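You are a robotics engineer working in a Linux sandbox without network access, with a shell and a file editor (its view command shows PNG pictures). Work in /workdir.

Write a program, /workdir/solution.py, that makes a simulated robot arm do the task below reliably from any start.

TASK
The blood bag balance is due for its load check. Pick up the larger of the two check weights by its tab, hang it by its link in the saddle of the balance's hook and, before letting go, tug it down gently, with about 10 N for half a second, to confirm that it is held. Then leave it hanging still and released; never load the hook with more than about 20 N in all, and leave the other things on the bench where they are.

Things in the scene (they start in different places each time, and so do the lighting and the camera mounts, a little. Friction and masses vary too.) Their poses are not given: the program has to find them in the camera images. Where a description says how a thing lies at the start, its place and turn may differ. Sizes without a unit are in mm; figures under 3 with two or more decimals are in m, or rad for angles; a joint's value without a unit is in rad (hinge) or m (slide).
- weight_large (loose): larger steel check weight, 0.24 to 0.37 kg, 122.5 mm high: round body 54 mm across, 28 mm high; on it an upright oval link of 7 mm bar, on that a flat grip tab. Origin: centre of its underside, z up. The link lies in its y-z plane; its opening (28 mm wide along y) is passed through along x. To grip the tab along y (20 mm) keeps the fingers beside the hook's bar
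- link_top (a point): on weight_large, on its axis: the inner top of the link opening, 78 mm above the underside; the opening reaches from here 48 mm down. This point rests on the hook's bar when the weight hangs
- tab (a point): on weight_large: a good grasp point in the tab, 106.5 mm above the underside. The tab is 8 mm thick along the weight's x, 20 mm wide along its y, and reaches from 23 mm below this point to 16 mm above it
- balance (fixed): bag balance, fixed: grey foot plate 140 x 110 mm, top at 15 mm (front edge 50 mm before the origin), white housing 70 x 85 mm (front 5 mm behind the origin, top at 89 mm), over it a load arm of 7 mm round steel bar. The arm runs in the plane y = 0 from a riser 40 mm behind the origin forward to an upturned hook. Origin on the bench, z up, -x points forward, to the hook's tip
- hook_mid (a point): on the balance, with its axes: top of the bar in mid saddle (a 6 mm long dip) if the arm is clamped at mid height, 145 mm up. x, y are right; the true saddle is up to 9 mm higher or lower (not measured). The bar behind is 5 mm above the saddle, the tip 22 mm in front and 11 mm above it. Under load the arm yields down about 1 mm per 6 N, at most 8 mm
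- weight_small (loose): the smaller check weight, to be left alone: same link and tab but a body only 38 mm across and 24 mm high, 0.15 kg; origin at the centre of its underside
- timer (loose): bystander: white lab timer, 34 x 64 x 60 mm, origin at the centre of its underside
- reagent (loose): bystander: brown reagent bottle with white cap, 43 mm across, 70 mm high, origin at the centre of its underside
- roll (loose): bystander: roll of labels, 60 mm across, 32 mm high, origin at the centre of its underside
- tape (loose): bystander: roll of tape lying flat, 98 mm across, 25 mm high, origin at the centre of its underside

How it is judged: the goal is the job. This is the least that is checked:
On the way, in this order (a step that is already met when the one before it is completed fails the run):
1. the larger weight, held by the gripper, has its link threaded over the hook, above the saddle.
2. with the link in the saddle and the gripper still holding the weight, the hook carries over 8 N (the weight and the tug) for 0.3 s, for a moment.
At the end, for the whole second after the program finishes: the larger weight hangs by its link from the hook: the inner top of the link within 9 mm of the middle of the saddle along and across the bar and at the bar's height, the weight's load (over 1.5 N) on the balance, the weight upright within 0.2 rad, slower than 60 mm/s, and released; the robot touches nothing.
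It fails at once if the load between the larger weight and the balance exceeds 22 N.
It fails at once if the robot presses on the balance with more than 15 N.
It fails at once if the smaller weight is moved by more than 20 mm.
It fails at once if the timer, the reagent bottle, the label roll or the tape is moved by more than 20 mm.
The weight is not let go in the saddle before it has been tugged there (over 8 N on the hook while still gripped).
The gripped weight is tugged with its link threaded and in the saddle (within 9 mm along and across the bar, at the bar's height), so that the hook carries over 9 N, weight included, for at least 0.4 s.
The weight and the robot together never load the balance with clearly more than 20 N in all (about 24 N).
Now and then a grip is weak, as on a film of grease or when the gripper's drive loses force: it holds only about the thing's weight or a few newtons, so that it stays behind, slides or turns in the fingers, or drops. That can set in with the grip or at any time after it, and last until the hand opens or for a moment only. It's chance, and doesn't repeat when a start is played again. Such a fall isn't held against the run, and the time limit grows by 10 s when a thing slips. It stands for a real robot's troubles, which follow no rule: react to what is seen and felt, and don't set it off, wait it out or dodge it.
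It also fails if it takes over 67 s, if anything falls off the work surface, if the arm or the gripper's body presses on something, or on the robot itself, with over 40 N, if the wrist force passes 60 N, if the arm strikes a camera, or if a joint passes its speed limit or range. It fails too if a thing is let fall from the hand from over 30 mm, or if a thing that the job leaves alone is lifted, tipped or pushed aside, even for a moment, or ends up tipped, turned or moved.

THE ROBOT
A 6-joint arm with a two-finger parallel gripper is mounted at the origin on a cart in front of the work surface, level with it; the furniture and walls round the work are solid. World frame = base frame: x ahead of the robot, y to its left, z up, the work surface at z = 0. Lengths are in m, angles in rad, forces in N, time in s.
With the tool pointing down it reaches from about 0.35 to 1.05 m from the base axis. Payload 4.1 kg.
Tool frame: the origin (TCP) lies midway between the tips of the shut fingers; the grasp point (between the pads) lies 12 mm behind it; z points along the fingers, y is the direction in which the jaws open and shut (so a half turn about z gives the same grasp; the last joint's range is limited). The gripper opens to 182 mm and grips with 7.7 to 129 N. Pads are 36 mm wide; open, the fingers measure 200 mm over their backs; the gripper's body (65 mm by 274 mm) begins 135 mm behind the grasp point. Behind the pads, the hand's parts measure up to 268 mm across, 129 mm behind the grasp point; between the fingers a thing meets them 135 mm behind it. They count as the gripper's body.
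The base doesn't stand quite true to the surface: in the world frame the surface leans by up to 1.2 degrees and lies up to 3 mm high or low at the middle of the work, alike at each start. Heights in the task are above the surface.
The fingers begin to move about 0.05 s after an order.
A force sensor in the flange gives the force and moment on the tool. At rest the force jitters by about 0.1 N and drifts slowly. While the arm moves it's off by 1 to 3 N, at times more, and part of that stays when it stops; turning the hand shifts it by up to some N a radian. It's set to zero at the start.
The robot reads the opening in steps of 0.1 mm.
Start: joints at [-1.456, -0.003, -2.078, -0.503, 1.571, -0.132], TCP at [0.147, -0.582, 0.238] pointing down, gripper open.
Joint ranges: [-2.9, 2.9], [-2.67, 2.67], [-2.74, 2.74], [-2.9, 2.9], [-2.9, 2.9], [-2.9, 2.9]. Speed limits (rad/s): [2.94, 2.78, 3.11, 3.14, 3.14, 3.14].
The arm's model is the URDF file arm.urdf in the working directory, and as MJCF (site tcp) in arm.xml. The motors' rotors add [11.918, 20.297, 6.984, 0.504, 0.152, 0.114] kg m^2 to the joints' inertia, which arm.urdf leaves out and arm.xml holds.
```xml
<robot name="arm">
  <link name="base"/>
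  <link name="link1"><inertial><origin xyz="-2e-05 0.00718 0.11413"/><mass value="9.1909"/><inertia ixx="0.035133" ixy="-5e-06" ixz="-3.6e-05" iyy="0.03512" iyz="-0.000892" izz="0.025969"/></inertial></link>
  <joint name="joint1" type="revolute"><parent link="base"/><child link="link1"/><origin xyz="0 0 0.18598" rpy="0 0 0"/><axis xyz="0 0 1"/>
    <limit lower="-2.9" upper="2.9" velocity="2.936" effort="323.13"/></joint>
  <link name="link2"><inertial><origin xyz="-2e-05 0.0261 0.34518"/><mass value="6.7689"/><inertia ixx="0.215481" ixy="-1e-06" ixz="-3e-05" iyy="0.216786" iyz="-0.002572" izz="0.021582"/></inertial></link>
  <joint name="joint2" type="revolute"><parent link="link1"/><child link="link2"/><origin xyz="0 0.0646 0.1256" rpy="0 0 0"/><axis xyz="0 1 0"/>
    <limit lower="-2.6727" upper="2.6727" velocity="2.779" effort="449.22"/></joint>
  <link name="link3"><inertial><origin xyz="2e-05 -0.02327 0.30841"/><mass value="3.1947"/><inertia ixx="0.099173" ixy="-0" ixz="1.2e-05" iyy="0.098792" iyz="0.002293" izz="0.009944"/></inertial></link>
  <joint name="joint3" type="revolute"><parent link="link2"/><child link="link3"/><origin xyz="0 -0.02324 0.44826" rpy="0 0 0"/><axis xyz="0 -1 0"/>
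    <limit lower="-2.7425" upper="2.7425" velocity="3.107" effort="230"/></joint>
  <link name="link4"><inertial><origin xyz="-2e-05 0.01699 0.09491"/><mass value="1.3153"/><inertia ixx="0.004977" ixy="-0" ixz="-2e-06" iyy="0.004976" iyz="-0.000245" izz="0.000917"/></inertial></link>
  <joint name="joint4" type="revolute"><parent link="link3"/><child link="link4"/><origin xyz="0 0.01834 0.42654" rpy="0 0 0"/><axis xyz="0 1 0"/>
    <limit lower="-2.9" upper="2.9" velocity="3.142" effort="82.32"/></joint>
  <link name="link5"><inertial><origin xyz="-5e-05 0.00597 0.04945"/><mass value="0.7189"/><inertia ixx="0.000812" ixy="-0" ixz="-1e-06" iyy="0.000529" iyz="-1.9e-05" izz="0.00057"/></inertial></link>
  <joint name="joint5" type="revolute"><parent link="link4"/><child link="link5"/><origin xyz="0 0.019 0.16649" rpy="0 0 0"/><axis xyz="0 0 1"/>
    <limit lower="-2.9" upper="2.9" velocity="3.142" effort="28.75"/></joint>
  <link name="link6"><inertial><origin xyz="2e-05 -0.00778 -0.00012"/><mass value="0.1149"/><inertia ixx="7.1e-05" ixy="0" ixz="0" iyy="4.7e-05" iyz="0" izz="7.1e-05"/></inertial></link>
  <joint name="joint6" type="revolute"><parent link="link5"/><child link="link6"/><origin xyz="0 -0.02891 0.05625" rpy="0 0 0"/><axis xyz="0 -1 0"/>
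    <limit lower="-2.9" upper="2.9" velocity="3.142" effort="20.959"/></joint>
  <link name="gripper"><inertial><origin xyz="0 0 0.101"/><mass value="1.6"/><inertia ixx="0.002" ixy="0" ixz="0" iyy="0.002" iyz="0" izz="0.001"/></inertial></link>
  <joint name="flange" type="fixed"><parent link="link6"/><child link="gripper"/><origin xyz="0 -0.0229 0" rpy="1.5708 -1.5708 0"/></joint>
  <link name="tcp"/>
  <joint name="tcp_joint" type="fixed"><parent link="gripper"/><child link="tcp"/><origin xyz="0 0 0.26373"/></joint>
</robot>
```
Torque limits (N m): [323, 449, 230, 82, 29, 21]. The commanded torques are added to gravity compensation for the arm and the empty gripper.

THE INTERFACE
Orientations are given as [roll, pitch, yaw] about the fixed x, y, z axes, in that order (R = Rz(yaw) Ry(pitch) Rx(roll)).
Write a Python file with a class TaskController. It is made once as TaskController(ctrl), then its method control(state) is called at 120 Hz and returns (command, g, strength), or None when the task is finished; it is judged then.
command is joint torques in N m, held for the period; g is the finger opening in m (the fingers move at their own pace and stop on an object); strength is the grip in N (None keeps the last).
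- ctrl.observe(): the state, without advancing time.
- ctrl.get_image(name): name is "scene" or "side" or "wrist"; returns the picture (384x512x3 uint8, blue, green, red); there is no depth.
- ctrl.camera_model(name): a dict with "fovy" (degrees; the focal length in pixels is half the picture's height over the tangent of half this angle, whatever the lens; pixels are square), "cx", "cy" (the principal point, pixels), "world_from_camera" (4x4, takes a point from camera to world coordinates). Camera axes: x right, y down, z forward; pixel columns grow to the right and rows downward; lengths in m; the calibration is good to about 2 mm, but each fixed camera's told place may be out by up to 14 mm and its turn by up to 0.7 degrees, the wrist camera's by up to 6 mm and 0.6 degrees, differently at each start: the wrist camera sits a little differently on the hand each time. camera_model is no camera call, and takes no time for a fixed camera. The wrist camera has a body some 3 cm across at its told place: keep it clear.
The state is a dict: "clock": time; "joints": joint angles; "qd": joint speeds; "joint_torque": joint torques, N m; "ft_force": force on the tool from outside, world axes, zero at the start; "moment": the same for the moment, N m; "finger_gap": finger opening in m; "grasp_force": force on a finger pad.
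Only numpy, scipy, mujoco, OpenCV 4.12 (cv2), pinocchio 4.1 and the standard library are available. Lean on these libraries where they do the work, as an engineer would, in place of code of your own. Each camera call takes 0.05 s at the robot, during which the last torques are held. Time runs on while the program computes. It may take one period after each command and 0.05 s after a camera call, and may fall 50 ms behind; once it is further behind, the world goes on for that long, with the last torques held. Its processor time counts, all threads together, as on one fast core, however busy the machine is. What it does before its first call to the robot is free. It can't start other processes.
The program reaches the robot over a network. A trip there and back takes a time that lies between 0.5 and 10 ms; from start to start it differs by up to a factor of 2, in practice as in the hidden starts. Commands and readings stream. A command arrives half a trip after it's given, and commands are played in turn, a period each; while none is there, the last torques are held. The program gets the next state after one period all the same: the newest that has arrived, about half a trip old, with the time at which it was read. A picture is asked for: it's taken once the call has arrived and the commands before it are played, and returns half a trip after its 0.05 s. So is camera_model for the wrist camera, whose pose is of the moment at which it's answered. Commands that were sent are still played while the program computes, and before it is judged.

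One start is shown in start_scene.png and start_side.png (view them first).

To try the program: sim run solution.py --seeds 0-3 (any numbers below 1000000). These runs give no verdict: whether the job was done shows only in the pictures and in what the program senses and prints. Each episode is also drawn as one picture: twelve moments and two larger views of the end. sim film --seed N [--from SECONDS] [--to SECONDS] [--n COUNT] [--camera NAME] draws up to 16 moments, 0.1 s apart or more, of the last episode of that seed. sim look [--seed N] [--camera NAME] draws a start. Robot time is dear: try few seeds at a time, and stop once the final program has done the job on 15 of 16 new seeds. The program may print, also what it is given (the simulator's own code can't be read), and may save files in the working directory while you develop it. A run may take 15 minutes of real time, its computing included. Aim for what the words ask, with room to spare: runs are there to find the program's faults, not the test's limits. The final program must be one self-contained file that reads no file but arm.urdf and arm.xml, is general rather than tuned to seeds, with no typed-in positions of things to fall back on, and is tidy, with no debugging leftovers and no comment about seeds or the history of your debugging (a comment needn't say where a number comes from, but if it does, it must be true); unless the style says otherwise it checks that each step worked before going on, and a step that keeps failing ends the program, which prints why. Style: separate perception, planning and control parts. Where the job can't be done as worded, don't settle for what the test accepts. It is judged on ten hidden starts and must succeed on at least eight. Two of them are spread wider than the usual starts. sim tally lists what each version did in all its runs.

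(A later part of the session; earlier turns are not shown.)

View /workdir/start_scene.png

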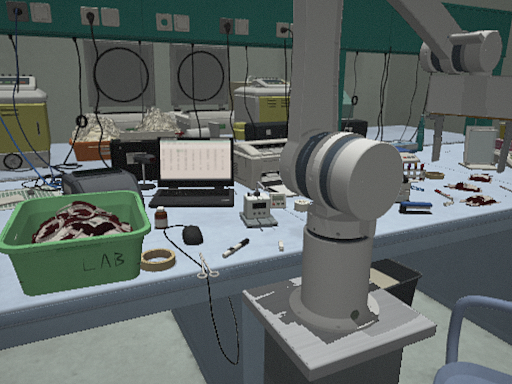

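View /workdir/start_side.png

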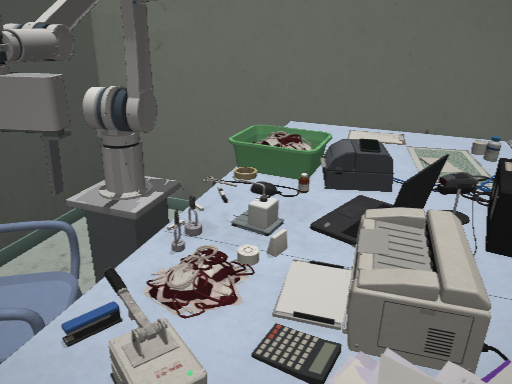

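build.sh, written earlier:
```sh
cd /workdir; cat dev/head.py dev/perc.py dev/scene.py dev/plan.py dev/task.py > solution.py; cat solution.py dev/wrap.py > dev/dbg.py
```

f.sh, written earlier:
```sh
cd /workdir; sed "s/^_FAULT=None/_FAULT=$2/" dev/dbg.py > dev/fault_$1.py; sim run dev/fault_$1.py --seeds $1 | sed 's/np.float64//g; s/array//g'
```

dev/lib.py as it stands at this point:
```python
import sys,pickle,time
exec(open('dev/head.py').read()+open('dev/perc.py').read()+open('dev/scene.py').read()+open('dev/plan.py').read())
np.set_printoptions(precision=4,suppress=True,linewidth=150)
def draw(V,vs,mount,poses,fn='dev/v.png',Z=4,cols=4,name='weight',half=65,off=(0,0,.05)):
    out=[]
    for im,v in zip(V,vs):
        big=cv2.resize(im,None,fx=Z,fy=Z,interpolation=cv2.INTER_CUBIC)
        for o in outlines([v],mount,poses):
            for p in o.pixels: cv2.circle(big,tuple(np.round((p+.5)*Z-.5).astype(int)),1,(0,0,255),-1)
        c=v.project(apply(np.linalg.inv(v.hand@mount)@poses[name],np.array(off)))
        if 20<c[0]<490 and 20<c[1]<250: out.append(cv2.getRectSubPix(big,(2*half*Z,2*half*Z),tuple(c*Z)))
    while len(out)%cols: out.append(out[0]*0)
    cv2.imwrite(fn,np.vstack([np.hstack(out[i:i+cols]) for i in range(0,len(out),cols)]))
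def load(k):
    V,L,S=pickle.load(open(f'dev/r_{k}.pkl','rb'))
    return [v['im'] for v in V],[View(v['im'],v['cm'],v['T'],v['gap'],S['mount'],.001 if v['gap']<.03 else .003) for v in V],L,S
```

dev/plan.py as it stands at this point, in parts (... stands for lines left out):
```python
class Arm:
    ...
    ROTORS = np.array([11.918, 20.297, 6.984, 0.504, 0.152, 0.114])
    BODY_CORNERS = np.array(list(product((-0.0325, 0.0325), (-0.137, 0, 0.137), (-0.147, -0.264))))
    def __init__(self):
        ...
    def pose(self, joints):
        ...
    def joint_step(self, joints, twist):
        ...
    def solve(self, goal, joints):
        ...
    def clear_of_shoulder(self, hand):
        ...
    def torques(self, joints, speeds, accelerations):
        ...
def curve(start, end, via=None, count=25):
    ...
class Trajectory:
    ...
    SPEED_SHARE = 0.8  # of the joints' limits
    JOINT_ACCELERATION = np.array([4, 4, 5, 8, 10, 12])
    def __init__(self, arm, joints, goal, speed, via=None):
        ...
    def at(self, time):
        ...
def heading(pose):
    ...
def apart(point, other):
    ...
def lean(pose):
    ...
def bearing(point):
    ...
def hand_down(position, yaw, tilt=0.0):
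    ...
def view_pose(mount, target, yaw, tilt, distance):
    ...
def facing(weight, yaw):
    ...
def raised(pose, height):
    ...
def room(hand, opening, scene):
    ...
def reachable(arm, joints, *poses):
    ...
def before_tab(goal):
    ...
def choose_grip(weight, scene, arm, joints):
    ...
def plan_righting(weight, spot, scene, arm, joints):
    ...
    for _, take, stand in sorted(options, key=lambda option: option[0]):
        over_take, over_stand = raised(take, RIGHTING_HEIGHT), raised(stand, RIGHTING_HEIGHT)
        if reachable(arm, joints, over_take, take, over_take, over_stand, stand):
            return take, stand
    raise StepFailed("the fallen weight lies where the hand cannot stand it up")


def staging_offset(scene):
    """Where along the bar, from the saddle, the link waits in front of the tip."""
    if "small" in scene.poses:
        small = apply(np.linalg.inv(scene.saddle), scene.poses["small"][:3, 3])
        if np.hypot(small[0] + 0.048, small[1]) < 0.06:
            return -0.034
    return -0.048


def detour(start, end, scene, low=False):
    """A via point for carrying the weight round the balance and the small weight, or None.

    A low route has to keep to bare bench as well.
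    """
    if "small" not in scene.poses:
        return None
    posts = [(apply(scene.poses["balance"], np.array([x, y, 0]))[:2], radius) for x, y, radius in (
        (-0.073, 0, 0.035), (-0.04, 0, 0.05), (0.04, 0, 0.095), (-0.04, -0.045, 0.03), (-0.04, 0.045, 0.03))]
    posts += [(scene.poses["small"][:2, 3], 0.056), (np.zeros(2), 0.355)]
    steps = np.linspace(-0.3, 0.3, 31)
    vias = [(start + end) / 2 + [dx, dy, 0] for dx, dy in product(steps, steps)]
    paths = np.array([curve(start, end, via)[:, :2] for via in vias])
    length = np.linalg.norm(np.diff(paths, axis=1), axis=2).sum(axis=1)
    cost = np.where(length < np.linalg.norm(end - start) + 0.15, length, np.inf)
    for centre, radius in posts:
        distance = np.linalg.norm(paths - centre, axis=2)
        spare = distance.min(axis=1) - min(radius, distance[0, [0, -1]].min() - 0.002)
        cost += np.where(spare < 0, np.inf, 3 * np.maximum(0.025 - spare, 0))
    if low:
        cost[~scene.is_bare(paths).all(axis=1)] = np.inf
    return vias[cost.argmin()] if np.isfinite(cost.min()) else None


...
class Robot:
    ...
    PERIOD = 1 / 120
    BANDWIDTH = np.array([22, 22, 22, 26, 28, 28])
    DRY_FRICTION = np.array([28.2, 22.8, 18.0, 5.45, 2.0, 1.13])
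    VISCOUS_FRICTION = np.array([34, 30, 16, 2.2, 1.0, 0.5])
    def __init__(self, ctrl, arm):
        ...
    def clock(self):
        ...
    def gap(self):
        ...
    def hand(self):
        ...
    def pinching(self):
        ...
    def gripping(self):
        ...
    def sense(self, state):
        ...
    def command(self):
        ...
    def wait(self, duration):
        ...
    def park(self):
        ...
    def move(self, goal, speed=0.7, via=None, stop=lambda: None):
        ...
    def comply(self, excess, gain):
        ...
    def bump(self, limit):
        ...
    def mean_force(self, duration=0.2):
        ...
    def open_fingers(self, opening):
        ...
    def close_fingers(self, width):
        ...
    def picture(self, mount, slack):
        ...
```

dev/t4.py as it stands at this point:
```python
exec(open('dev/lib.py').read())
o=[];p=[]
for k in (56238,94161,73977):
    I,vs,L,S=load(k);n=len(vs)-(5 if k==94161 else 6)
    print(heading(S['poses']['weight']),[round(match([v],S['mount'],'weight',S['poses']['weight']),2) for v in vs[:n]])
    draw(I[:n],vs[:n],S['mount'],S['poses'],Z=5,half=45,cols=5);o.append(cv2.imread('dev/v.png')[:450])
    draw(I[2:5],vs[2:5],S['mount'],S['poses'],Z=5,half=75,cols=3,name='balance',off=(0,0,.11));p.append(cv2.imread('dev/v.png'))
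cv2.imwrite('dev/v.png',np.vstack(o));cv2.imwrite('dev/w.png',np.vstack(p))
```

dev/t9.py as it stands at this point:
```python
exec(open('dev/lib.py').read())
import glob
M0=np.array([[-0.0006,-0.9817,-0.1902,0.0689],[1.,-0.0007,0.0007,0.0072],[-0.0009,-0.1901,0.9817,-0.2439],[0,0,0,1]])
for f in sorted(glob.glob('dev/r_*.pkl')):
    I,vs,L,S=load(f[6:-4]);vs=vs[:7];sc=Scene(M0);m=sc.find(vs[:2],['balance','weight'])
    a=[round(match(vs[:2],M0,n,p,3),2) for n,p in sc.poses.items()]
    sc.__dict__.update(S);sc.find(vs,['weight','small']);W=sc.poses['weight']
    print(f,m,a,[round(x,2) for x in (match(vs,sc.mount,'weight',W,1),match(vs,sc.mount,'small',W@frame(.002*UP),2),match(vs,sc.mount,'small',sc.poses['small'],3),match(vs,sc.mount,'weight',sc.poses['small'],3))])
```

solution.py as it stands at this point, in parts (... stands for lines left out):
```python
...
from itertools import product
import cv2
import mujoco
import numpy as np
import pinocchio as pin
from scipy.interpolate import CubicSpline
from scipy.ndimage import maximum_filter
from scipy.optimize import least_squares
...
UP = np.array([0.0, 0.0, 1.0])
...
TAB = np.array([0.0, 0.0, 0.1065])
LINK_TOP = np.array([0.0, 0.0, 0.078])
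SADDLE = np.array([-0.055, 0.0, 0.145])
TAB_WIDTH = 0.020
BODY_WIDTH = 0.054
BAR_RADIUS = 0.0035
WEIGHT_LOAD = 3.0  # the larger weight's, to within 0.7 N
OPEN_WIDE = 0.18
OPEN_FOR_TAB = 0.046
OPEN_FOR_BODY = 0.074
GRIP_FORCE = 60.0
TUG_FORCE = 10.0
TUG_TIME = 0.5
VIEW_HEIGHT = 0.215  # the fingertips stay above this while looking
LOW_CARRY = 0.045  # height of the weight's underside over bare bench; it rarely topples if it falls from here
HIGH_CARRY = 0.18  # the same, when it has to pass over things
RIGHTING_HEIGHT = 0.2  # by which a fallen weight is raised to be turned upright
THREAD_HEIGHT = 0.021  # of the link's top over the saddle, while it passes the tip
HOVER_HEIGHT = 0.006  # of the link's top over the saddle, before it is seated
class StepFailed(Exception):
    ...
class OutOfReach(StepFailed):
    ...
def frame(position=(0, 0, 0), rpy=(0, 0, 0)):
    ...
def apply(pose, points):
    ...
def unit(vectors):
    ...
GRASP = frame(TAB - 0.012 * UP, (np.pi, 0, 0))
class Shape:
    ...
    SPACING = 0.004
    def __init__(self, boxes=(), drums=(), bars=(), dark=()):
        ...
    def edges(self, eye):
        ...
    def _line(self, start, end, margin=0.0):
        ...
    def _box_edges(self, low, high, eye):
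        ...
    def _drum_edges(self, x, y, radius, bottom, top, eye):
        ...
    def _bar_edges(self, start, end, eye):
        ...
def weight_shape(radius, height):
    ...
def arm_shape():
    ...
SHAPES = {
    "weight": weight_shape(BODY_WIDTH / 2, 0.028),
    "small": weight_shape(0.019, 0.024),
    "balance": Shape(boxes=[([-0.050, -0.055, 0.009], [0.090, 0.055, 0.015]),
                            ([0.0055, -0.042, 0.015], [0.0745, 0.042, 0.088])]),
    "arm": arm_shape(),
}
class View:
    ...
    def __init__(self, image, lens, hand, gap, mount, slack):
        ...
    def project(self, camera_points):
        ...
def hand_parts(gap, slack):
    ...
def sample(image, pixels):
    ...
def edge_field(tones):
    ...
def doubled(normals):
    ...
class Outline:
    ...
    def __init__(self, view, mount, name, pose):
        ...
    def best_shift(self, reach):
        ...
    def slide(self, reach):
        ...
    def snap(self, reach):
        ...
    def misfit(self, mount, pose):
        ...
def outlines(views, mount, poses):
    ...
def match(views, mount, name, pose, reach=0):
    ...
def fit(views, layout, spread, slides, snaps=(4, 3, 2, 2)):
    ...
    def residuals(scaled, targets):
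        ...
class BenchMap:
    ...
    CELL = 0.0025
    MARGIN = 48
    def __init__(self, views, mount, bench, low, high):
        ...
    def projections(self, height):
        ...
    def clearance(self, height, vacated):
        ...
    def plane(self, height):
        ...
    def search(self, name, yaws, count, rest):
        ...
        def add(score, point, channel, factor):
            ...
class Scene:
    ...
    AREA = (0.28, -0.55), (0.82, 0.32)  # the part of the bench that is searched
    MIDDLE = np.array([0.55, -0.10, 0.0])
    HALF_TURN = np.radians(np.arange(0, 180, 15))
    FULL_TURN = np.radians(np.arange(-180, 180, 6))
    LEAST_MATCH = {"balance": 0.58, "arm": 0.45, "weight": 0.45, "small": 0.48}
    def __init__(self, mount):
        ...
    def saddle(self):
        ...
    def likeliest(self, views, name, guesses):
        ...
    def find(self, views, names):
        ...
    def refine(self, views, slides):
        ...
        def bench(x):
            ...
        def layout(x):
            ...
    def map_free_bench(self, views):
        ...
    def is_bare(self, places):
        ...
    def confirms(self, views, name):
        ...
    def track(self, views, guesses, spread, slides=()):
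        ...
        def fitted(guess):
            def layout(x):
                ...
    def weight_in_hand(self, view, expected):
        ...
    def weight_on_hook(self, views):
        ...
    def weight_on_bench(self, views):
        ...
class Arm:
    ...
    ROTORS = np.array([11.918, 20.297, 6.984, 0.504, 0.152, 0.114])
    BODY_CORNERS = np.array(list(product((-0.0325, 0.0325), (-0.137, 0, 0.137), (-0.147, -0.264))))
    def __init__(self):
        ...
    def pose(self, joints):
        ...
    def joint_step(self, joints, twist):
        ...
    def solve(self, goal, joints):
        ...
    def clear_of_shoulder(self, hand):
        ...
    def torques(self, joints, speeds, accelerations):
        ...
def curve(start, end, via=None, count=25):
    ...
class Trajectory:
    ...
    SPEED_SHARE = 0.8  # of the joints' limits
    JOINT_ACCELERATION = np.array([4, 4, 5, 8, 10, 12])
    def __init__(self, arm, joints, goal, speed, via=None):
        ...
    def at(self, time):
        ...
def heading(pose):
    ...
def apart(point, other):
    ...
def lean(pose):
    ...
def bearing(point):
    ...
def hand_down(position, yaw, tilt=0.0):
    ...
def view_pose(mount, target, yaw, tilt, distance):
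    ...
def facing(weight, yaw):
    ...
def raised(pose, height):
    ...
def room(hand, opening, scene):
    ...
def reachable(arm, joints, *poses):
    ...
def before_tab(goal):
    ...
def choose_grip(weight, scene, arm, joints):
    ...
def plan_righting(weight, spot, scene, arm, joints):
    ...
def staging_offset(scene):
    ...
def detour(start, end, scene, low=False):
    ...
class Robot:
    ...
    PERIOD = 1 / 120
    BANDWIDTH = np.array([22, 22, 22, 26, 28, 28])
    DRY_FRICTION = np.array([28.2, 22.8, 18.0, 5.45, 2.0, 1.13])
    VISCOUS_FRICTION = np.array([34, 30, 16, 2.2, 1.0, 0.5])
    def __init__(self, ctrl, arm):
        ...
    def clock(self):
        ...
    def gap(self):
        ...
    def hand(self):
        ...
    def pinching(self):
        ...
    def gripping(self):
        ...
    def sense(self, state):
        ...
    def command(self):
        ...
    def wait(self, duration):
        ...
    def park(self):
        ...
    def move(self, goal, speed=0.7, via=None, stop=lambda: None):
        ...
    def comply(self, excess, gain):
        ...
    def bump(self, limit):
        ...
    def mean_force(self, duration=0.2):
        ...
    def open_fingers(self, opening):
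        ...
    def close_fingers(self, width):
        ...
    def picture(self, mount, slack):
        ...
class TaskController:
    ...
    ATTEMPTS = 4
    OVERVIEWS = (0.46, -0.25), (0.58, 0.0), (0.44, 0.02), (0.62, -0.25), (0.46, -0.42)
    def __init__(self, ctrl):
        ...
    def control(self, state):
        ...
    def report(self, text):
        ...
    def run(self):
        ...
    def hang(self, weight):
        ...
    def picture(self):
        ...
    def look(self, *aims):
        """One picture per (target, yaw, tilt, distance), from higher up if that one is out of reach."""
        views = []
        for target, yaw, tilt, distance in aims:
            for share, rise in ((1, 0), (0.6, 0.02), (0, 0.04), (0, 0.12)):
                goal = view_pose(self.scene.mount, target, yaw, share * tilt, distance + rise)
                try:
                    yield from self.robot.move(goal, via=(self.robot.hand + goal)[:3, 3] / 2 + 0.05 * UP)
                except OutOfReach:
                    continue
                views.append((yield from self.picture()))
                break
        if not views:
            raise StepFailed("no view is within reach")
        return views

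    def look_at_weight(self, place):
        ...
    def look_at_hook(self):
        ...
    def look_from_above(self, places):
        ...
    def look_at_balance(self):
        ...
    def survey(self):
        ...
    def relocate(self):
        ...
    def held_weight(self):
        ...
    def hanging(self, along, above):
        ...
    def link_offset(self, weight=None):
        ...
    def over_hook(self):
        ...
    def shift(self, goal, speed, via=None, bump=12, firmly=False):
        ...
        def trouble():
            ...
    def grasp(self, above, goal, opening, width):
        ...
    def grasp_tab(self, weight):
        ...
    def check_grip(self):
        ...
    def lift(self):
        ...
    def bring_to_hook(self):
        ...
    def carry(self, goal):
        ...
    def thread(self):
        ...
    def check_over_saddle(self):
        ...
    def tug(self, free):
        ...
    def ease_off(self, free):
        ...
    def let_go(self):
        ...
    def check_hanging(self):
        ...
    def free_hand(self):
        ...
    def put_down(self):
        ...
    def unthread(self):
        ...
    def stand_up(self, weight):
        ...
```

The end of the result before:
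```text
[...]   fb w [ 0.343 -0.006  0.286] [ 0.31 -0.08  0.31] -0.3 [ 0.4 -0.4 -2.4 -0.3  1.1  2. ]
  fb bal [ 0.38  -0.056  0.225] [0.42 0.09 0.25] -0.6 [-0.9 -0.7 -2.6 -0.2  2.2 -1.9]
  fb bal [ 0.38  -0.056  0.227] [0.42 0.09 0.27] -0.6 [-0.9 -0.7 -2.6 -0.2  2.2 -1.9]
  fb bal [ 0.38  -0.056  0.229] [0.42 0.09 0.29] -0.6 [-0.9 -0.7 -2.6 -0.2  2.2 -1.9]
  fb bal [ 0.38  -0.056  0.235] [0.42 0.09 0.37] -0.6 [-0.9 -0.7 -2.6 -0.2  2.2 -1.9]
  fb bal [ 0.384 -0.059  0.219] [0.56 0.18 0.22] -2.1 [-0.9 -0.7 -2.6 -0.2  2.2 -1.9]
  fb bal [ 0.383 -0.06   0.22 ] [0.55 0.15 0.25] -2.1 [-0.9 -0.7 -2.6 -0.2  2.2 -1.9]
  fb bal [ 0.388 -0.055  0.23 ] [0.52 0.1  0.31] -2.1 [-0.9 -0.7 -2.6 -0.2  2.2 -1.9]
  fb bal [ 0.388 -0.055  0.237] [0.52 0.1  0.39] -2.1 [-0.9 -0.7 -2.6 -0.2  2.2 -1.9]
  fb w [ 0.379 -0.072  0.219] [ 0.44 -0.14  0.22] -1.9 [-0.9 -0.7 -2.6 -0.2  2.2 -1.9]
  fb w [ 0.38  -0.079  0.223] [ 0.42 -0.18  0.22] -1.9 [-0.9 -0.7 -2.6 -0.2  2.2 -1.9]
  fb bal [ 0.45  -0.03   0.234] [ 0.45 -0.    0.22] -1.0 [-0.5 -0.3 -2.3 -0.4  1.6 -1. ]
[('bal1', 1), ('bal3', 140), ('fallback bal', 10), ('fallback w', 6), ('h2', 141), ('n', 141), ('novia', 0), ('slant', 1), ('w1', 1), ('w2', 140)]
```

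```bash
cd /workdir && python - <<'E'
s=open('dev/task.py').read()
s=s.replace('''                try:
                    yield from self.robot.move(goal, via=(self.robot.hand + goal)[:3, 3] / 2 + 0.05 * UP)
''','''                middle = (self.robot.hand + goal)[:3, 3] / 2
                outward = unit(middle * [1, 1, 0])
                try:
                    yield from self.robot.move(goal, via=middle + 0.05 * UP + (0.03 + 2 * rise) * outward)
''')
open('dev/task.py','w').write(s)
E
sh dev/build.sh; python dev/t10.py | tail -8; python -m pyflakes solution.py 2>&1 | head; awk 'length>120' solution.py; sed -n '/^class TaskController/,$p' solution.py
```

```text
  fb bal [ 0.412 -0.038  0.248] [0.4  0.02 0.22] -1.1 [-0.5 -0.5 -2.4 -0.4  1.6 -1. ]
  fb bal [ 0.453 -0.018  0.225] [ 0.45 -0.    0.22] -1.0 [-0.5 -0.3 -2.3 -0.4  1.6 -1. ]
[('bal3', 141), ('fallback bal', 2), ('h2', 141), ('n', 141), ('novia', 0), ('slant', 0), ('w2', 141)]
    return float(counts @ [outline.best_shift(reach)[1] for outline in seen] / max(counts.sum(), 40 if len(views) == 1 else 120))
class TaskController:
    """Runs the job step by step, and starts over from what it sees when a step fails."""

    ATTEMPTS = 4
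    OVERVIEWS = (0.46, -0.25), (0.58, 0.0), (0.44, 0.02), (0.62, -0.25), (0.46, -0.42)

    def __init__(self, ctrl):
        self.robot = Robot(ctrl, Arm())
        self.scene = Scene(np.linalg.solve(self.robot.hand, self.robot.lens["world_from_camera"]))
        self.grip = GRASP  # the hand's pose in the weight's frame
        self.carrying = False  # by the tab
        self.home = None  # where the weight stood at the start
        self.job = self.run()

    def control(self, state):
        self.robot.sense(state)
        try:
            next(self.job)
        except StopIteration:
            return None
        except StepFailed as failure:
            self.report(f"giving up: {failure}")
            return None
        return self.robot.command()

    def report(self, text):
        print(f"{self.robot.clock:.1f} s: {text}")

    def run(self):
        yield from self.survey()
        weight = self.home = self.scene.poses["weight"]
        for attempt in range(1, self.ATTEMPTS + 1):
            try:
                if lean(weight) > 0.6:
                    yield from self.stand_up(weight)
                    weight = yield from self.relocate()
                yield from self.hang(weight)
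                self.report("done: the weight was tugged and hangs still in the saddle")
                return
            except StepFailed as failure:
                self.report(f"attempt {attempt} failed: {failure}")
            yield from self.free_hand()
            weight = yield from self.relocate()
        raise StepFailed(f"no success in {self.ATTEMPTS} attempts")

    def hang(self, weight):
        yield from self.grasp_tab(weight)
        staged = None
        if self.over_hook():
            yield from self.shift(raised(self.robot.hand, HOVER_HEIGHT + 0.002), 0.05)
            yield from self.shift(self.hanging(0, HOVER_HEIGHT), 0.05, bump=6)
        else:
            yield from self.bring_to_hook()
            staged = self.robot.force
            yield from self.thread()
        yield from self.check_over_saddle()
        free = yield from self.robot.mean_force()
        if staged is not None and free[2] > staged[2] + 1.5:  # the link already bears on the hook
            free = staged
        yield from self.tug(free)
        yield from self.ease_off(free)
        yield from self.let_go()
        yield from self.check_hanging()

    # Looking

    def picture(self):
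        return (yield from self.robot.picture(self.scene.mount, self.scene.slack))

    def look(self, *aims):
        """One picture per (target, yaw, tilt, distance), from higher up if that one is out of reach."""
        views = []
        for target, yaw, tilt, distance in aims:
            for share, rise in ((1, 0), (0.6, 0.02), (0, 0.04), (0, 0.12)):
                goal = view_pose(self.scene.mount, target, yaw, share * tilt, distance + rise)
                middle = (self.robot.hand + goal)[:3, 3] / 2
                outward = unit(middle * [1, 1, 0])
                try:
                    yield from self.robot.move(goal, via=middle + 0.05 * UP + (0.03 + 2 * rise) * outward)
                except OutOfReach:
                    continue
                views.append((yield from self.picture()))
                break
        if not views:
            raise StepFailed("no view is within reach")
        return views

    def look_at_weight(self, place):
        target = np.r_[place[:2], 0.05]
        return (yield from self.look((target, bearing(target) - 1.25, 0.55, 0.40), (target, bearing(target), 0, 0.38)))

    def look_at_hook(self):
        target, yaw = self.scene.saddle[:3, 3] - 0.015 * UP, heading(self.hanging(0, 0))
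        return (yield from self.look((target, yaw, 0, 0.36), (target, bearing(target) + 1.2, 0.5, 0.42)))

    def look_from_above(self, places):
        return (yield from self.look(*(((x, y, 0), 0, 0, 0.58) for x, y in places)))

    def look_at_balance(self):
        balance = self.scene.poses["balance"]
        target = apply(balance, np.array([-0.02, 0, 0.11]))
        yaw = heading(facing(balance, bearing(target)))
        return (yield from self.look((target, yaw + 1.5, 0.6, 0.40), (target, yaw, 0, 0.38),
                                     (target, yaw - 1.5, 0.6, 0.40)))

    def survey(self):
        """Find the things from above, then fit them and the camera's mount in close views."""
        scene, views = self.scene, []
        for places in (self.OVERVIEWS[:2], self.OVERVIEWS[2:]):
            views += yield from self.look_from_above(places)
            scene.poses.clear()
            if scene.find(views, ["balance", "weight"]):
                continue
            place = scene.poses["weight"][:3, 3]
            views += yield from self.look_at_balance()
            views += yield from self.look_at_weight(place)
            scene.refine(views, (14, 6))
            if "weight" in scene.find(views, ["weight", "small"]) or apart(scene.poses["weight"][:3, 3], place) > 0.05:
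                continue
            scene.refine(views, (3,))
            if all(scene.confirms(views, name) for name in ("balance", "arm", "weight")):
                scene.map_free_bench(views)
                return
        raise StepFailed("the pictures do not clearly show the balance, its hook and the larger weight")

    def relocate(self):
        """Find the weight again, on the hook or on the bench, starting under the hand."""
        scene, place, views = self.scene, self.robot.hand[:3, 3], []
        if apart(place, scene.saddle[:3, 3]) < 0.035:
            views = yield from self.look_at_hook()
            weight = scene.weight_on_hook(views)
            if weight is not None:
                return weight
        for _ in range(3):
            views = views or (yield from self.look_at_weight(place))
            weight, views = scene.weight_on_bench(views), []
            if weight is not None and apart(weight[:3, 3], place) < 0.08:
                return weight
            if weight is None:
                weight = scene.weight_on_bench((yield from self.look_from_above(self.OVERVIEWS[:3])))
            if weight is None:
                break
            place = weight[:3, 3]
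        raise StepFailed("the weight is not to be found again")

    def held_weight(self):
        """The gripped weight's pose as the camera sees it, or None."""
        view = yield from self.picture()
        return self.scene.weight_in_hand(view, view.hand @ np.linalg.inv(self.grip))

    # Handling

    def hanging(self, along, above):
        """The hand's pose that has the link's top this far along the bar from the saddle, and above it."""
        saddle = self.scene.saddle
        link = saddle @ frame((along, 0, above))
        return facing(link, bearing(saddle[:3, 3])) @ frame(-LINK_TOP) @ self.grip

    def link_offset(self, weight=None):
        """The link's top in the saddle's frame; by default that of the gripped weight."""
        weight = self.robot.hand @ np.linalg.inv(self.grip) if weight is None else weight
        return apply(np.linalg.solve(self.scene.saddle, weight), LINK_TOP)

    def over_hook(self):
        along, across, above = self.link_offset()
        return -0.03 < along < 0.06 and abs(across) < 0.012 and abs(above) < 0.03

    def shift(self, goal, speed, via=None, bump=12, firmly=False):
        """Move with the weight in hand; stop if it is lost or meets something or, if firmly, the grip weakens."""
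        robot, bumped = self.robot, self.robot.bump(bump)

        def trouble():
            if not robot.pinching:
                return "the weight slipped out of the fingers"
            if firmly and not robot.gripping:
                return "the grip has become weak"
            return "the weight met something" if bumped() else None

        reason = yield from robot.move(goal, speed, via, trouble)
        if reason:
            raise StepFailed(reason)

    def grasp(self, above, goal, opening, width):
        robot = self.robot
        robot.opening = opening
        yield from robot.move(above)
        yield from robot.open_fingers(opening)
        if (yield from robot.move(goal, 0.14, stop=robot.bump(6))):
            raise StepFailed("the fingers met something on the way to the weight")
        yield from robot.close_fingers(width)
        if not robot.gripping:
            raise StepFailed("no firm grip on the weight")

    def grasp_tab(self, weight):
        if lean(weight) > 0.6:
            raise StepFailed("the weight lies on its side")
        weight = facing(weight, (bearing(weight[:3, 3]) + heading(self.hanging(0, 0))) / 2)
        self.grip, opening = choose_grip(weight, self.scene, self.robot.arm, self.robot.target)
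        goal = weight @ self.grip
        yield from self.grasp(before_tab(goal), goal, opening, TAB_WIDTH)
        self.carrying = True

    def check_grip(self):
        """The weight must still sit in the fingers as it was gripped."""
        weight = yield from self.held_weight()
        if not self.robot.gripping:
            raise StepFailed("the grip has become weak")
        if weight is None:
            raise StepFailed("the weight is not to be seen in the fingers")
        moved = self.link_offset(weight) - self.link_offset()
        if np.hypot(*moved[:2]) > 0.004 or not -0.006 < moved[2] < 0.009 or lean(weight) > 0.12:
            raise StepFailed("the weight has moved in the fingers")

    def lift(self):
        """Raise the weight to threading height, after drawing it out if it stands under the hook."""
        robot, staging = self.robot, staging_offset(self.scene)
        along, across, above = self.link_offset()
        if staging + 0.002 < along < 0.03 and abs(across) < 0.05 and above < -0.04:
            yield from self.shift(raised(robot.hand, 0.006), 0.05)
            yield from self.shift(frame((staging - along) * self.scene.saddle[:3, 0]) @ robot.hand, 0.1)
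        yield from self.shift(raised(robot.hand, (self.hanging(0, THREAD_HEIGHT) - robot.hand)[2, 3]), 0.2)

    def bring_to_hook(self):
        """Take the weight from the bench to just before the hook's tip, low where the bench is bare."""
        goal = self.hanging(staging_offset(self.scene), THREAD_HEIGHT)
        start = raised(self.robot.hand, LOW_CARRY)
        via = detour(start[:3, 3], goal[:3, 3], self.scene, low=True)
        if via is not None and np.allclose(self.grip, GRASP) and apart(goal[:3, 3], start[:3, 3]) > 0.08:
            yield from self.shift(start, 0.15)
            yield from self.check_grip()
            yield from self.shift(goal, 0.2, np.r_[via[:2], start[2, 3] - 0.008], firmly=True)
        else:
            yield from self.lift()
            yield from self.check_grip()
            yield from self.carry(goal)
        yield from self.check_grip()

    def carry(self, goal):
        """Take the weight to goal round the other things, or over them if there is no way round."""
        via = detour(self.robot.hand[:3, 3], goal[:3, 3], self.scene)
        if via is None:
            for pose in (self.robot.hand, goal):
                yield from self.shift(raised(pose, HIGH_CARRY + self.grip[2, 3] - pose[2, 3]), 0.25)
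        yield from self.shift(goal, 0.17, via)

    def thread(self):
        corner = self.hanging(0, THREAD_HEIGHT + 0.003)[:3, 3]
        yield from self.shift(self.hanging(0, HOVER_HEIGHT), 0.05, corner, bump=5)

    def check_over_saddle(self):
        """The link must be over the saddle; it may already have slid down into it."""
        weight = yield from self.held_weight()
        if not self.robot.pinching:
            raise StepFailed("the weight slipped out of the fingers")
        if weight is not None and np.abs(self.link_offset(weight)[:2]).max() > 0.006:
            raise StepFailed("the link is not over the saddle")

    def tug(self, free):
        """Seat the link and pull down; free is the force reading while the hand carries the weight.

        If the pads slide, the fingertips come to bear on the link's shoulders and the tug goes on.
        """
        robot, wanted, held = self.robot, WEIGHT_LOAD + TUG_FORCE, 0.0
        deadline = robot.clock + 10
        while held < TUG_TIME:
            load, offset = robot.force - free, self.link_offset()
            if robot.gap < TAB_WIDTH / 2:
                raise StepFailed("the weight slipped out of the fingers")
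            if offset[2] < -0.022 or np.abs(offset[:2]).max() > 0.008 or robot.clock > deadline:
                raise StepFailed("the hook does not take the tug")
            held = held + robot.PERIOD if load[2] > wanted - (2.5 if held else 1.2) else 0.0
            yield from robot.comply(load - wanted * UP, 0.0014)

    def ease_off(self, free):
        """Rise until the hook carries just the weight."""
        robot = self.robot
        deadline = robot.clock + 2
        while (robot.force - free)[2] > WEIGHT_LOAD and robot.clock < deadline:
            yield from robot.comply(robot.force - free - (WEIGHT_LOAD - 1) * UP, 0.001)
        yield from robot.wait(0.1)

    def let_go(self):
        """Open the fingers and draw them off the weight."""
        robot, self.carrying = self.robot, False
        yield from robot.open_fingers(max(robot.gap + 0.012, 0.034))
        yield from robot.move(raised(robot.hand, max(0.06, VIEW_HEIGHT - robot.hand[2, 3])), 0.25)
        robot.opening = OPEN_WIDE

    def check_hanging(self):
        weight = self.scene.weight_on_hook((yield from self.look_at_hook()))
        if weight is None or np.abs(self.link_offset(weight)).max() > 0.007 or lean(weight) > 0.15:
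            raise StepFailed("the weight does not hang upright in the saddle")
        for _ in range(8):
            bodies = []
            for _ in range(3):
                view = yield from self.picture()
                bodies.append(self.scene.track([view], [weight], [1e-4] * 3 + [0.05, 0.05, 0.02])[0][:3, 3])
            if np.ptp(bodies, axis=0).max() < 0.003:
                return
        raise StepFailed("the weight keeps swinging")

    # Recovering

    def free_hand(self):
        """After a failed step: put the weight down if it is still held, and let go."""
        robot = self.robot
        if robot.opening == OPEN_WIDE:
            return
        if self.carrying and robot.pinching:
            try:
                yield from self.put_down()
            except StepFailed as failure:
                self.report(f"while putting the weight down: {failure}")
        yield from self.let_go()

    def put_down(self):
        """Stand the weight on the bench: right below if that is bare, else where it came from."""
        robot, scene = self.robot, self.scene
        if self.over_hook():
            yield from self.unthread()
        standing = raised(robot.hand, -np.linalg.solve(scene.bench, robot.hand @ np.linalg.inv(self.grip))[2, 3])
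        bare = scene.is_bare(standing[None, None, :2, 3]).all()
        if not (bare and reachable(robot.arm, robot.target, raised(standing, -0.01))):
            standing = facing(self.home, heading(robot.hand)) @ self.grip
            yield from self.lift()
            yield from self.carry(raised(standing, (robot.hand - standing)[2, 3]))
        yield from self.shift(raised(standing, min(0.028, (robot.hand - standing)[2, 3])), 0.25)
        yield from robot.move(raised(standing, -0.003), 0.035, stop=robot.bump(5))

    def unthread(self):
        robot = self.robot
        along, _, above = self.link_offset((yield from self.held_weight()))
        if along > -0.022:
            yield from self.shift(raised(robot.hand, THREAD_HEIGHT - above), 0.05)
            if self.link_offset((yield from self.held_weight()))[2] < THREAD_HEIGHT - 0.008:
                raise StepFailed("the weight stays behind on the hook")
        back = (staging_offset(self.scene) - along) * self.scene.saddle[:3, 0]
        yield from self.shift(frame(back) @ robot.hand, 0.06, bump=6)

    def stand_up(self, weight):
        """Take the fallen weight across its body, turn it upright and stand it where it came from."""
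        robot = self.robot
        take, stand = plan_righting(weight, self.home, self.scene, robot.arm, robot.target)
        yield from self.grasp(raised(take, RIGHTING_HEIGHT), take, OPEN_FOR_BODY, BODY_WIDTH)
        for pose in (raised(take, RIGHTING_HEIGHT), raised(stand, RIGHTING_HEIGHT), raised(stand, 0.012)):
            yield from self.shift(pose, 0.35, bump=np.inf)
        yield from robot.move(raised(stand, -0.004), 0.025, stop=robot.bump(5))
        yield from self.let_go()
```

```bash
cd /workdir && python - <<'E'
def rep(f,*pairs):
    s=open(f).read()
    for a,b in pairs:
        assert a in s,(f,a)
        s=s.replace(a,b)
    open(f,'w').write(s)
rep('dev/perc.py',('''    return float(counts @ [outline.best_shift(reach)[1] for outline in seen] / max(counts.sum(), 40 if len(views) == 1 else 120))''','''    enough = 40 if len(views) == 1 else 120
    return float(counts @ [outline.best_shift(reach)[1] for outline in seen] / max(counts.sum(), enough))'''))
rep('dev/task.py',("            yield from robot.comply(load - wanted * UP, 0.0014)\n","""            yield from robot.comply(load - wanted * UP, 0.0014)
        self.report(f"tugged: the hook carried {load[2]:.1f} N, the weight included")
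"""))
E
sh dev/build.sh; sh dev/f.sh 13 "('bring_to_hook',2.0,9,0.0)"; sh dev/f.sh 14 "('thread',1.15,0.075,0.0205)";  sh dev/f.sh 15 "('check_over_saddle',0.0,0.4,0.027)"
```

```text
seed 13: ran (42.97 s, 2.68 s of it while the program computed)
  peaks (forces smoothed over 0.04 s; joint_speed as a share of its limit): {'wrist_N': 10.89, 'joint_speed': 0.79}
  printed:
       [10.8] refine 
       [10.8] refine {'balance': (([ 0.638,  0.095, -0.13 ]), 0.77), 'weight': (([ 0.574, -0.263, -0.724]), 0.66), 'small': (([ 0.469, -0.174,  0.574]), 0.64), 'arm': (([ 0.638,  0.095, -0.13 ]), 0.69)}
       detour {'low': True} [ 0.436 -0.016  0.156]
       [15.6] weight_in_hand ((([ 0.2, -0.1,  0.6]), ([ 0.  ,  0.02, -0.  ])), 0.62, (0.0194), (60.0))
    17.0 s: attempt 1 failed: the grip has become weak
       detour {} [ 0.55  -0.21   0.172]
       [24.6] weight_on_bench ((([ 0.574, -0.261, -0.001]), ([0.005, 0.01 , 1.   ])), 0.66)
       detour {'low': True} [0.415 0.025 0.156]
       [27.9] weight_in_hand ((([-0.2, -0.1, -0.2]), ([-0.  ,  0.01, -0.06])), 0.62, (0.0194), (60.0))
       [32.0] weight_in_hand ((([-0.1,  0. ,  0.2]), ([-0.  ,  0.01, -0.02])), 0.6, (0.0194), (60.0))
       [34.2] weight_in_hand ((([ 0.1, -0. ,  2.1]), ([ 0.  ,  0.02, -0.01])), 0.53, (0.0194), (60.0))
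    36.9 s: tugged: the hook carried 13.0 N, the weight included
       tug: touch 6.2 deepest -4.3 peak 13.2 N, >9N 0.79 s, side [ 0.264 -0.552] [ 0.299 -0.353] min grip 60.0
       [41.0] weight_on_hook ((([-0. ,  0.1, -1.2]), ([-0.01, -0.  , -0.04])), 0.48)
    41.7 s: done: the weight was tugged and hangs still in the saddle
    file 23993 bench [0.004 0.012 1.   ] -2.2255946276624714 mount [  68.772    5.323 -238.868] lift -2.9347279351162445
seed 13 drawn, picture: /workdir/pics/film_26_13.png
1 run
seed 14: ran (34.17 s, 3.1 s of it while the program computed)
  peaks (forces smoothed over 0.04 s; joint_speed as a share of its limit): {'wrist_N': 10.35, 'joint_speed': 0.8}
  printed:
       [11.6] refine 
       [11.6] refine {'balance': (([ 0.546, -0.116,  0.26 ]), 0.76), 'weight': (([ 0.438, -0.126, -1.741]), 0.65), 'small': (([ 0.419, -0.33 ,  2.653]), 0.62), 'arm': (([ 0.546, -0.116,  0.26 ]), 0.69)}
       detour {'low': True} [ 0.443 -0.133  0.156]
       [17.2] weight_in_hand ((([-0.8,  0.4, -1. ]), ([0.  , 0.01, 0.01])), 0.79, (0.0194), (60.0))
       detour {} [ 0.443 -0.133  0.174]
       [18.2] weight_in_hand ((([-0.6, -0. , -0.2]), ([ 0.  ,  0.01, -0.01])), 0.71, (0.0194), (60.0))
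    19.6 s: attempt 1 failed: the weight met something
       [19.7] weight_in_hand ((([0. , 0.2, 0.1]), ([ 0.  , -0.01,  0.05])), 0.49, (0.0189), (60.0))
    20.3 s: while putting the weight down: the weight met something
       [23.0] weight_on_hook ((([-1.2,  0.1, -2.1]), ([ 0.01,  0.  , -0.01])), 0.55)
       [26.3] weight_in_hand ((([-0.3, -0.4,  0.6]), ([-0.  ,  0.01,  0.02])), 0.51, (0.0194), (60.0))
    28.8 s: tugged: the hook carried 13.0 N, the weight included
       tug: touch 6.0 deepest -4.1 peak 13.6 N, >9N 0.72 s, side [-0.479 -0.555] [-0.134 -0.04 ] min grip 60.0
       [32.2] weight_on_hook ((([-0.6,  0.3, -2.7]), ([ 0.  , -0.  ,  0.02])), 0.54)
    32.9 s: done: the weight was tugged and hangs still in the saddle
    file 89026 bench [0.005 0.008 1.   ] -2.437847803721721 mount [  71.626    5.965 -242.659] lift -4.250962686069302
seed 14 drawn, picture: /workdir/pics/film_27_14.png
1 run
seed 15: ran (37.81 s, 2.39 s of it while the program computed)
  peaks (forces smoothed over 0.04 s; joint_speed as a share of its limit): {'wrist_N': 9.99, 'joint_speed': 0.8}
  printed:
       [11.4] refine 
       [11.4] refine {'balance': (([ 0.494, -0.006, -0.272]), 0.82), 'weight': (([ 0.391, -0.269,  0.911]), 0.75), 'small': (([ 0.492, -0.262,  0.57 ]), 0.65), 'arm': (([ 0.494, -0.006, -0.272]), 0.7)}
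       detour {'low': True} [ 0.374 -0.042  0.164]
       [16.2] weight_in_hand ((([-0.3,  0.1,  1.8]), ([ 0.  ,  0.01, -0.  ])), 0.77, (0.0194), (60.0))
       [19.2] weight_in_hand ((([-0.4,  0. ,  1.4]), ([0.  , 0.01, 0.  ])), 0.73, (0.0194), (60.0))
       [21.5] weight_in_hand ((([-0.8,  0.5, -0.3]), ([-0.01,  0.01, -0.04])), 0.52, (0.0226), (0.0))
    21.5 s: attempt 1 failed: the weight slipped out of the fingers
       [25.4] weight_on_hook ((([-0.5,  0.5, -0.6]), ([-0.01,  0.  , -0.04])), 0.69)
       [29.5] weight_in_hand ((([ 0.2, -0.4,  0.2]), ([-0.01,  0.01,  0.01])), 0.56, (0.0194), (60.0))
    31.6 s: tugged: the hook carried 12.8 N, the weight included
       tug: touch -0.2 deepest -2.7 peak 13.2 N, >9N 0.72 s, side [0.427 1.064] [0.273 0.046] min grip 60.0
       [35.9] weight_on_hook ((([ 0.1,  0.3, -0.3]), ([-0.  ,  0.01, -0.01])), 0.7)
    36.5 s: done: the weight was tugged and hangs still in the saddle
    file 99023 bench [0.004 0.009 1.   ] -1.1621617108395037 mount [  67.133   13.113 -240.272] lift 8.881002629342449
seed 15 drawn, picture: /workdir/pics/film_28_15.png
1 run
```

```bash
cd /workdir && python - <<'E'
def rep(f,*pairs):
    s=open(f).read()
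    for a,b in pairs:
        assert a in s,(f,a)
        s=s.replace(a,b)
    open(f,'w').write(s)
rep('dev/task.py',('''        corner = self.hanging(0, THREAD_HEIGHT + 0.003)[:3, 3]
        yield from self.shift(self.hanging(0, HOVER_HEIGHT), 0.05, corner, bump=5)
''','''        """Pass the link over the tip, then lower it until it hovers or, if it has slid, touches."""
        yield from self.shift(self.hanging(0, THREAD_HEIGHT - 0.004), 0.06, self.hanging(0, THREAD_HEIGHT)[:3, 3], bump=5)
        yield from self.robot.move(self.hanging(0, HOVER_HEIGHT), 0.03, stop=self.robot.bump(3))
'''),
('''        yield from self.shift(self.hanging(0, THREAD_HEIGHT - 0.004), 0.06, self.hanging(0, THREAD_HEIGHT)[:3, 3], bump=5)
''','''        yield from self.shift(self.hanging(0, THREAD_HEIGHT), 0.06, bump=5)
'''),
('''        goal = self.hanging(staging_offset(self.scene), THREAD_HEIGHT)
        start = raised(self.robot.hand, LOW_CARRY)
''','''        goal = self.hanging(self.staging, THREAD_HEIGHT)
        start = raised(self.robot.hand, LOW_CARRY)
'''),("staging_offset(self.scene)","self.staging"),
('''        weight = self.home =''','''        self.staging = staging_offset(self.scene)
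        weight = self.home ='''),
("        self.job = self.run()","        self.staging = None  # where along the bar the link waits before it is threaded\n        self.job = self.run()"))
s=open('dev/plan.py').read()
a=s.index('def staging_offset');b=s.index('def detour')
s=s[:a]+'''def staging_offset(scene):
    """Where along the bar, from the saddle, the link waits in front of the tip."""
    for along, needed in ((-0.048, 0.06), (-0.036, 0.046), (-0.030, 0.040)):
        place = apply(scene.saddle, np.array([along, 0, 0]))
        if "small" not in scene.poses or apart(place, scene.poses["small"][:3, 3]) > needed:
            return along
    raise StepFailed("the smaller weight stands in the way of threading the link")


'''+s[b:]
s=s.replace("distance[0, [0, -1]].min() - 0.002)","distance[0, [0, -1]].min() - 0.001)")
s=s.replace('''        cost[~scene.is_bare(paths).all(axis=1)] = np.inf
''','''        beside_small = np.linalg.norm(paths - scene.poses["small"][:2, 3], axis=2) < 0.056
        cost[(beside_small | ~scene.is_bare(paths)).any(axis=1)] = np.inf
''')
open('dev/plan.py','w').write(s)
rep('dev/task.py',("return -0.03 < along < 0.06","return -0.028 < along < 0.06"))
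E
cat > dev/t11.py <<'E'
exec(open('dev/lib.py').read())
import glob
for f in sorted(glob.glob('dev/r_*.pkl')):
    I,vs,L,S=load(f[6:-4]);sc=Scene(S['mount']);sc.__dict__.update(S);V=pickle.load(open(f,'rb'))[0]
    for v,r in zip(vs,V):
        e=v.hand@np.linalg.inv(GRASP)
        if r['gap']<.021 and apart(e[:3,3],sc.saddle[:3,3])<.02:
            sp=[0.002, 0.001, 0.004, 0.01, 0.08, 0.1];o=[]
            for sl in (0,.008,.016,.024):
                p,s=sc.track([v],[e@frame(-sl*UP)],sp);o.append((round(1e3*(p-e)[2,3]),round(s,2)))
            print(f,r['gap'],o)
E
python dev/t11.py
```

```text
dev/r_13560.pkl 0.01944 [(-1, 0.48), (-7, 0.49), (-16, 0.27), (-23, 0.31)]
dev/r_14120.pkl 0.01944 [(2, 0.56), (-4, 0.26), (-15, 0.27), (-22, 0.28)]
dev/r_20017.pkl 0.01944 [(2, 0.57), (-5, 0.31), (-11, 0.51), (-24, 0.34)]
dev/r_21567.pkl 0.01944 [(1, 0.62), (-3, 0.63), (-12, 0.33), (-21, 0.38)]
dev/r_23993.pkl 0.01944 [(2, 0.53), (-3, 0.5), (-14, 0.07), (-26, 0.1)]
dev/r_32438.pkl 0.01944 [(1, 0.51), (-3, 0.51), (-16, 0.09), (-26, 0.16)]
dev/r_32996.pkl 0.01944 [(1, 0.48), (-4, 0.51), (-15, 0.29), (-22, 0.31)]
dev/r_36506.pkl 0.01944 [(1, 0.52), (-4, 0.49), (-17, 0.3), (-23, 0.28)]
dev/r_40801.pkl 0.01944 [(2, 0.65), (-2, 0.43), (-11, 0.38), (-23, 0.3)]
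dev/r_45340.pkl 0.01944 [(3, 0.43), (-7, 0.49), (-12, 0.5), (-22, 0.26)]
dev/r_56211.pkl 0.01944 [(1, 0.54), (-4, 0.53), (-14, 0.2), (-25, 0.18)]
dev/r_56238.pkl 0.019584 [(0, 0.44), (-7, 0.34), (-16, 0.23), (-21, 0.27)]
dev/r_56373.pkl 0.01944 [(-3, 0.45), (-7, 0.56), (-12, 0.33), (-22, 0.34)]
dev/r_72085.pkl 0.01944 [(2, 0.6), (-2, 0.61), (-13, 0.3), (-20, 0.34)]
dev/r_72440.pkl 0.01944 [(1, 0.54), (-4, 0.55), (-14, 0.22), (-21, 0.37)]
dev/r_73090.pkl 0.01944 [(0, 0.55), (-5, 0.55), (-14, 0.24), (-27, 0.3)]
dev/r_73977.pkl 0.01944 [(2, 0.65), (-2, 0.64), (-11, 0.4), (-24, 0.3)]
dev/r_80077.pkl 0.01944 [(1, 0.56), (-3, 0.55), (-13, 0.28), (-20, 0.27)]
dev/r_84421.pkl 0.01944 [(0, 0.46), (-4, 0.46), (-15, 0.23), (-26, 0.17)]
dev/r_89026.pkl 0.018864 [(0, 0.49), (-7, 0.46), (-15, 0.38), (-25, 0.44)]
dev/r_89026.pkl 0.01944 [(1, 0.49), (-6, 0.46), (-16, 0.23), (-25, 0.14)]
dev/r_94161.pkl 0.01944 [(0, 0.51), (-5, 0.35), (-14, 0.3), (-20, 0.37)]
dev/r_99023.pkl 0.01944 [(0, 0.56), (-4, 0.57), (-12, 0.29), (-21, 0.3)]
```

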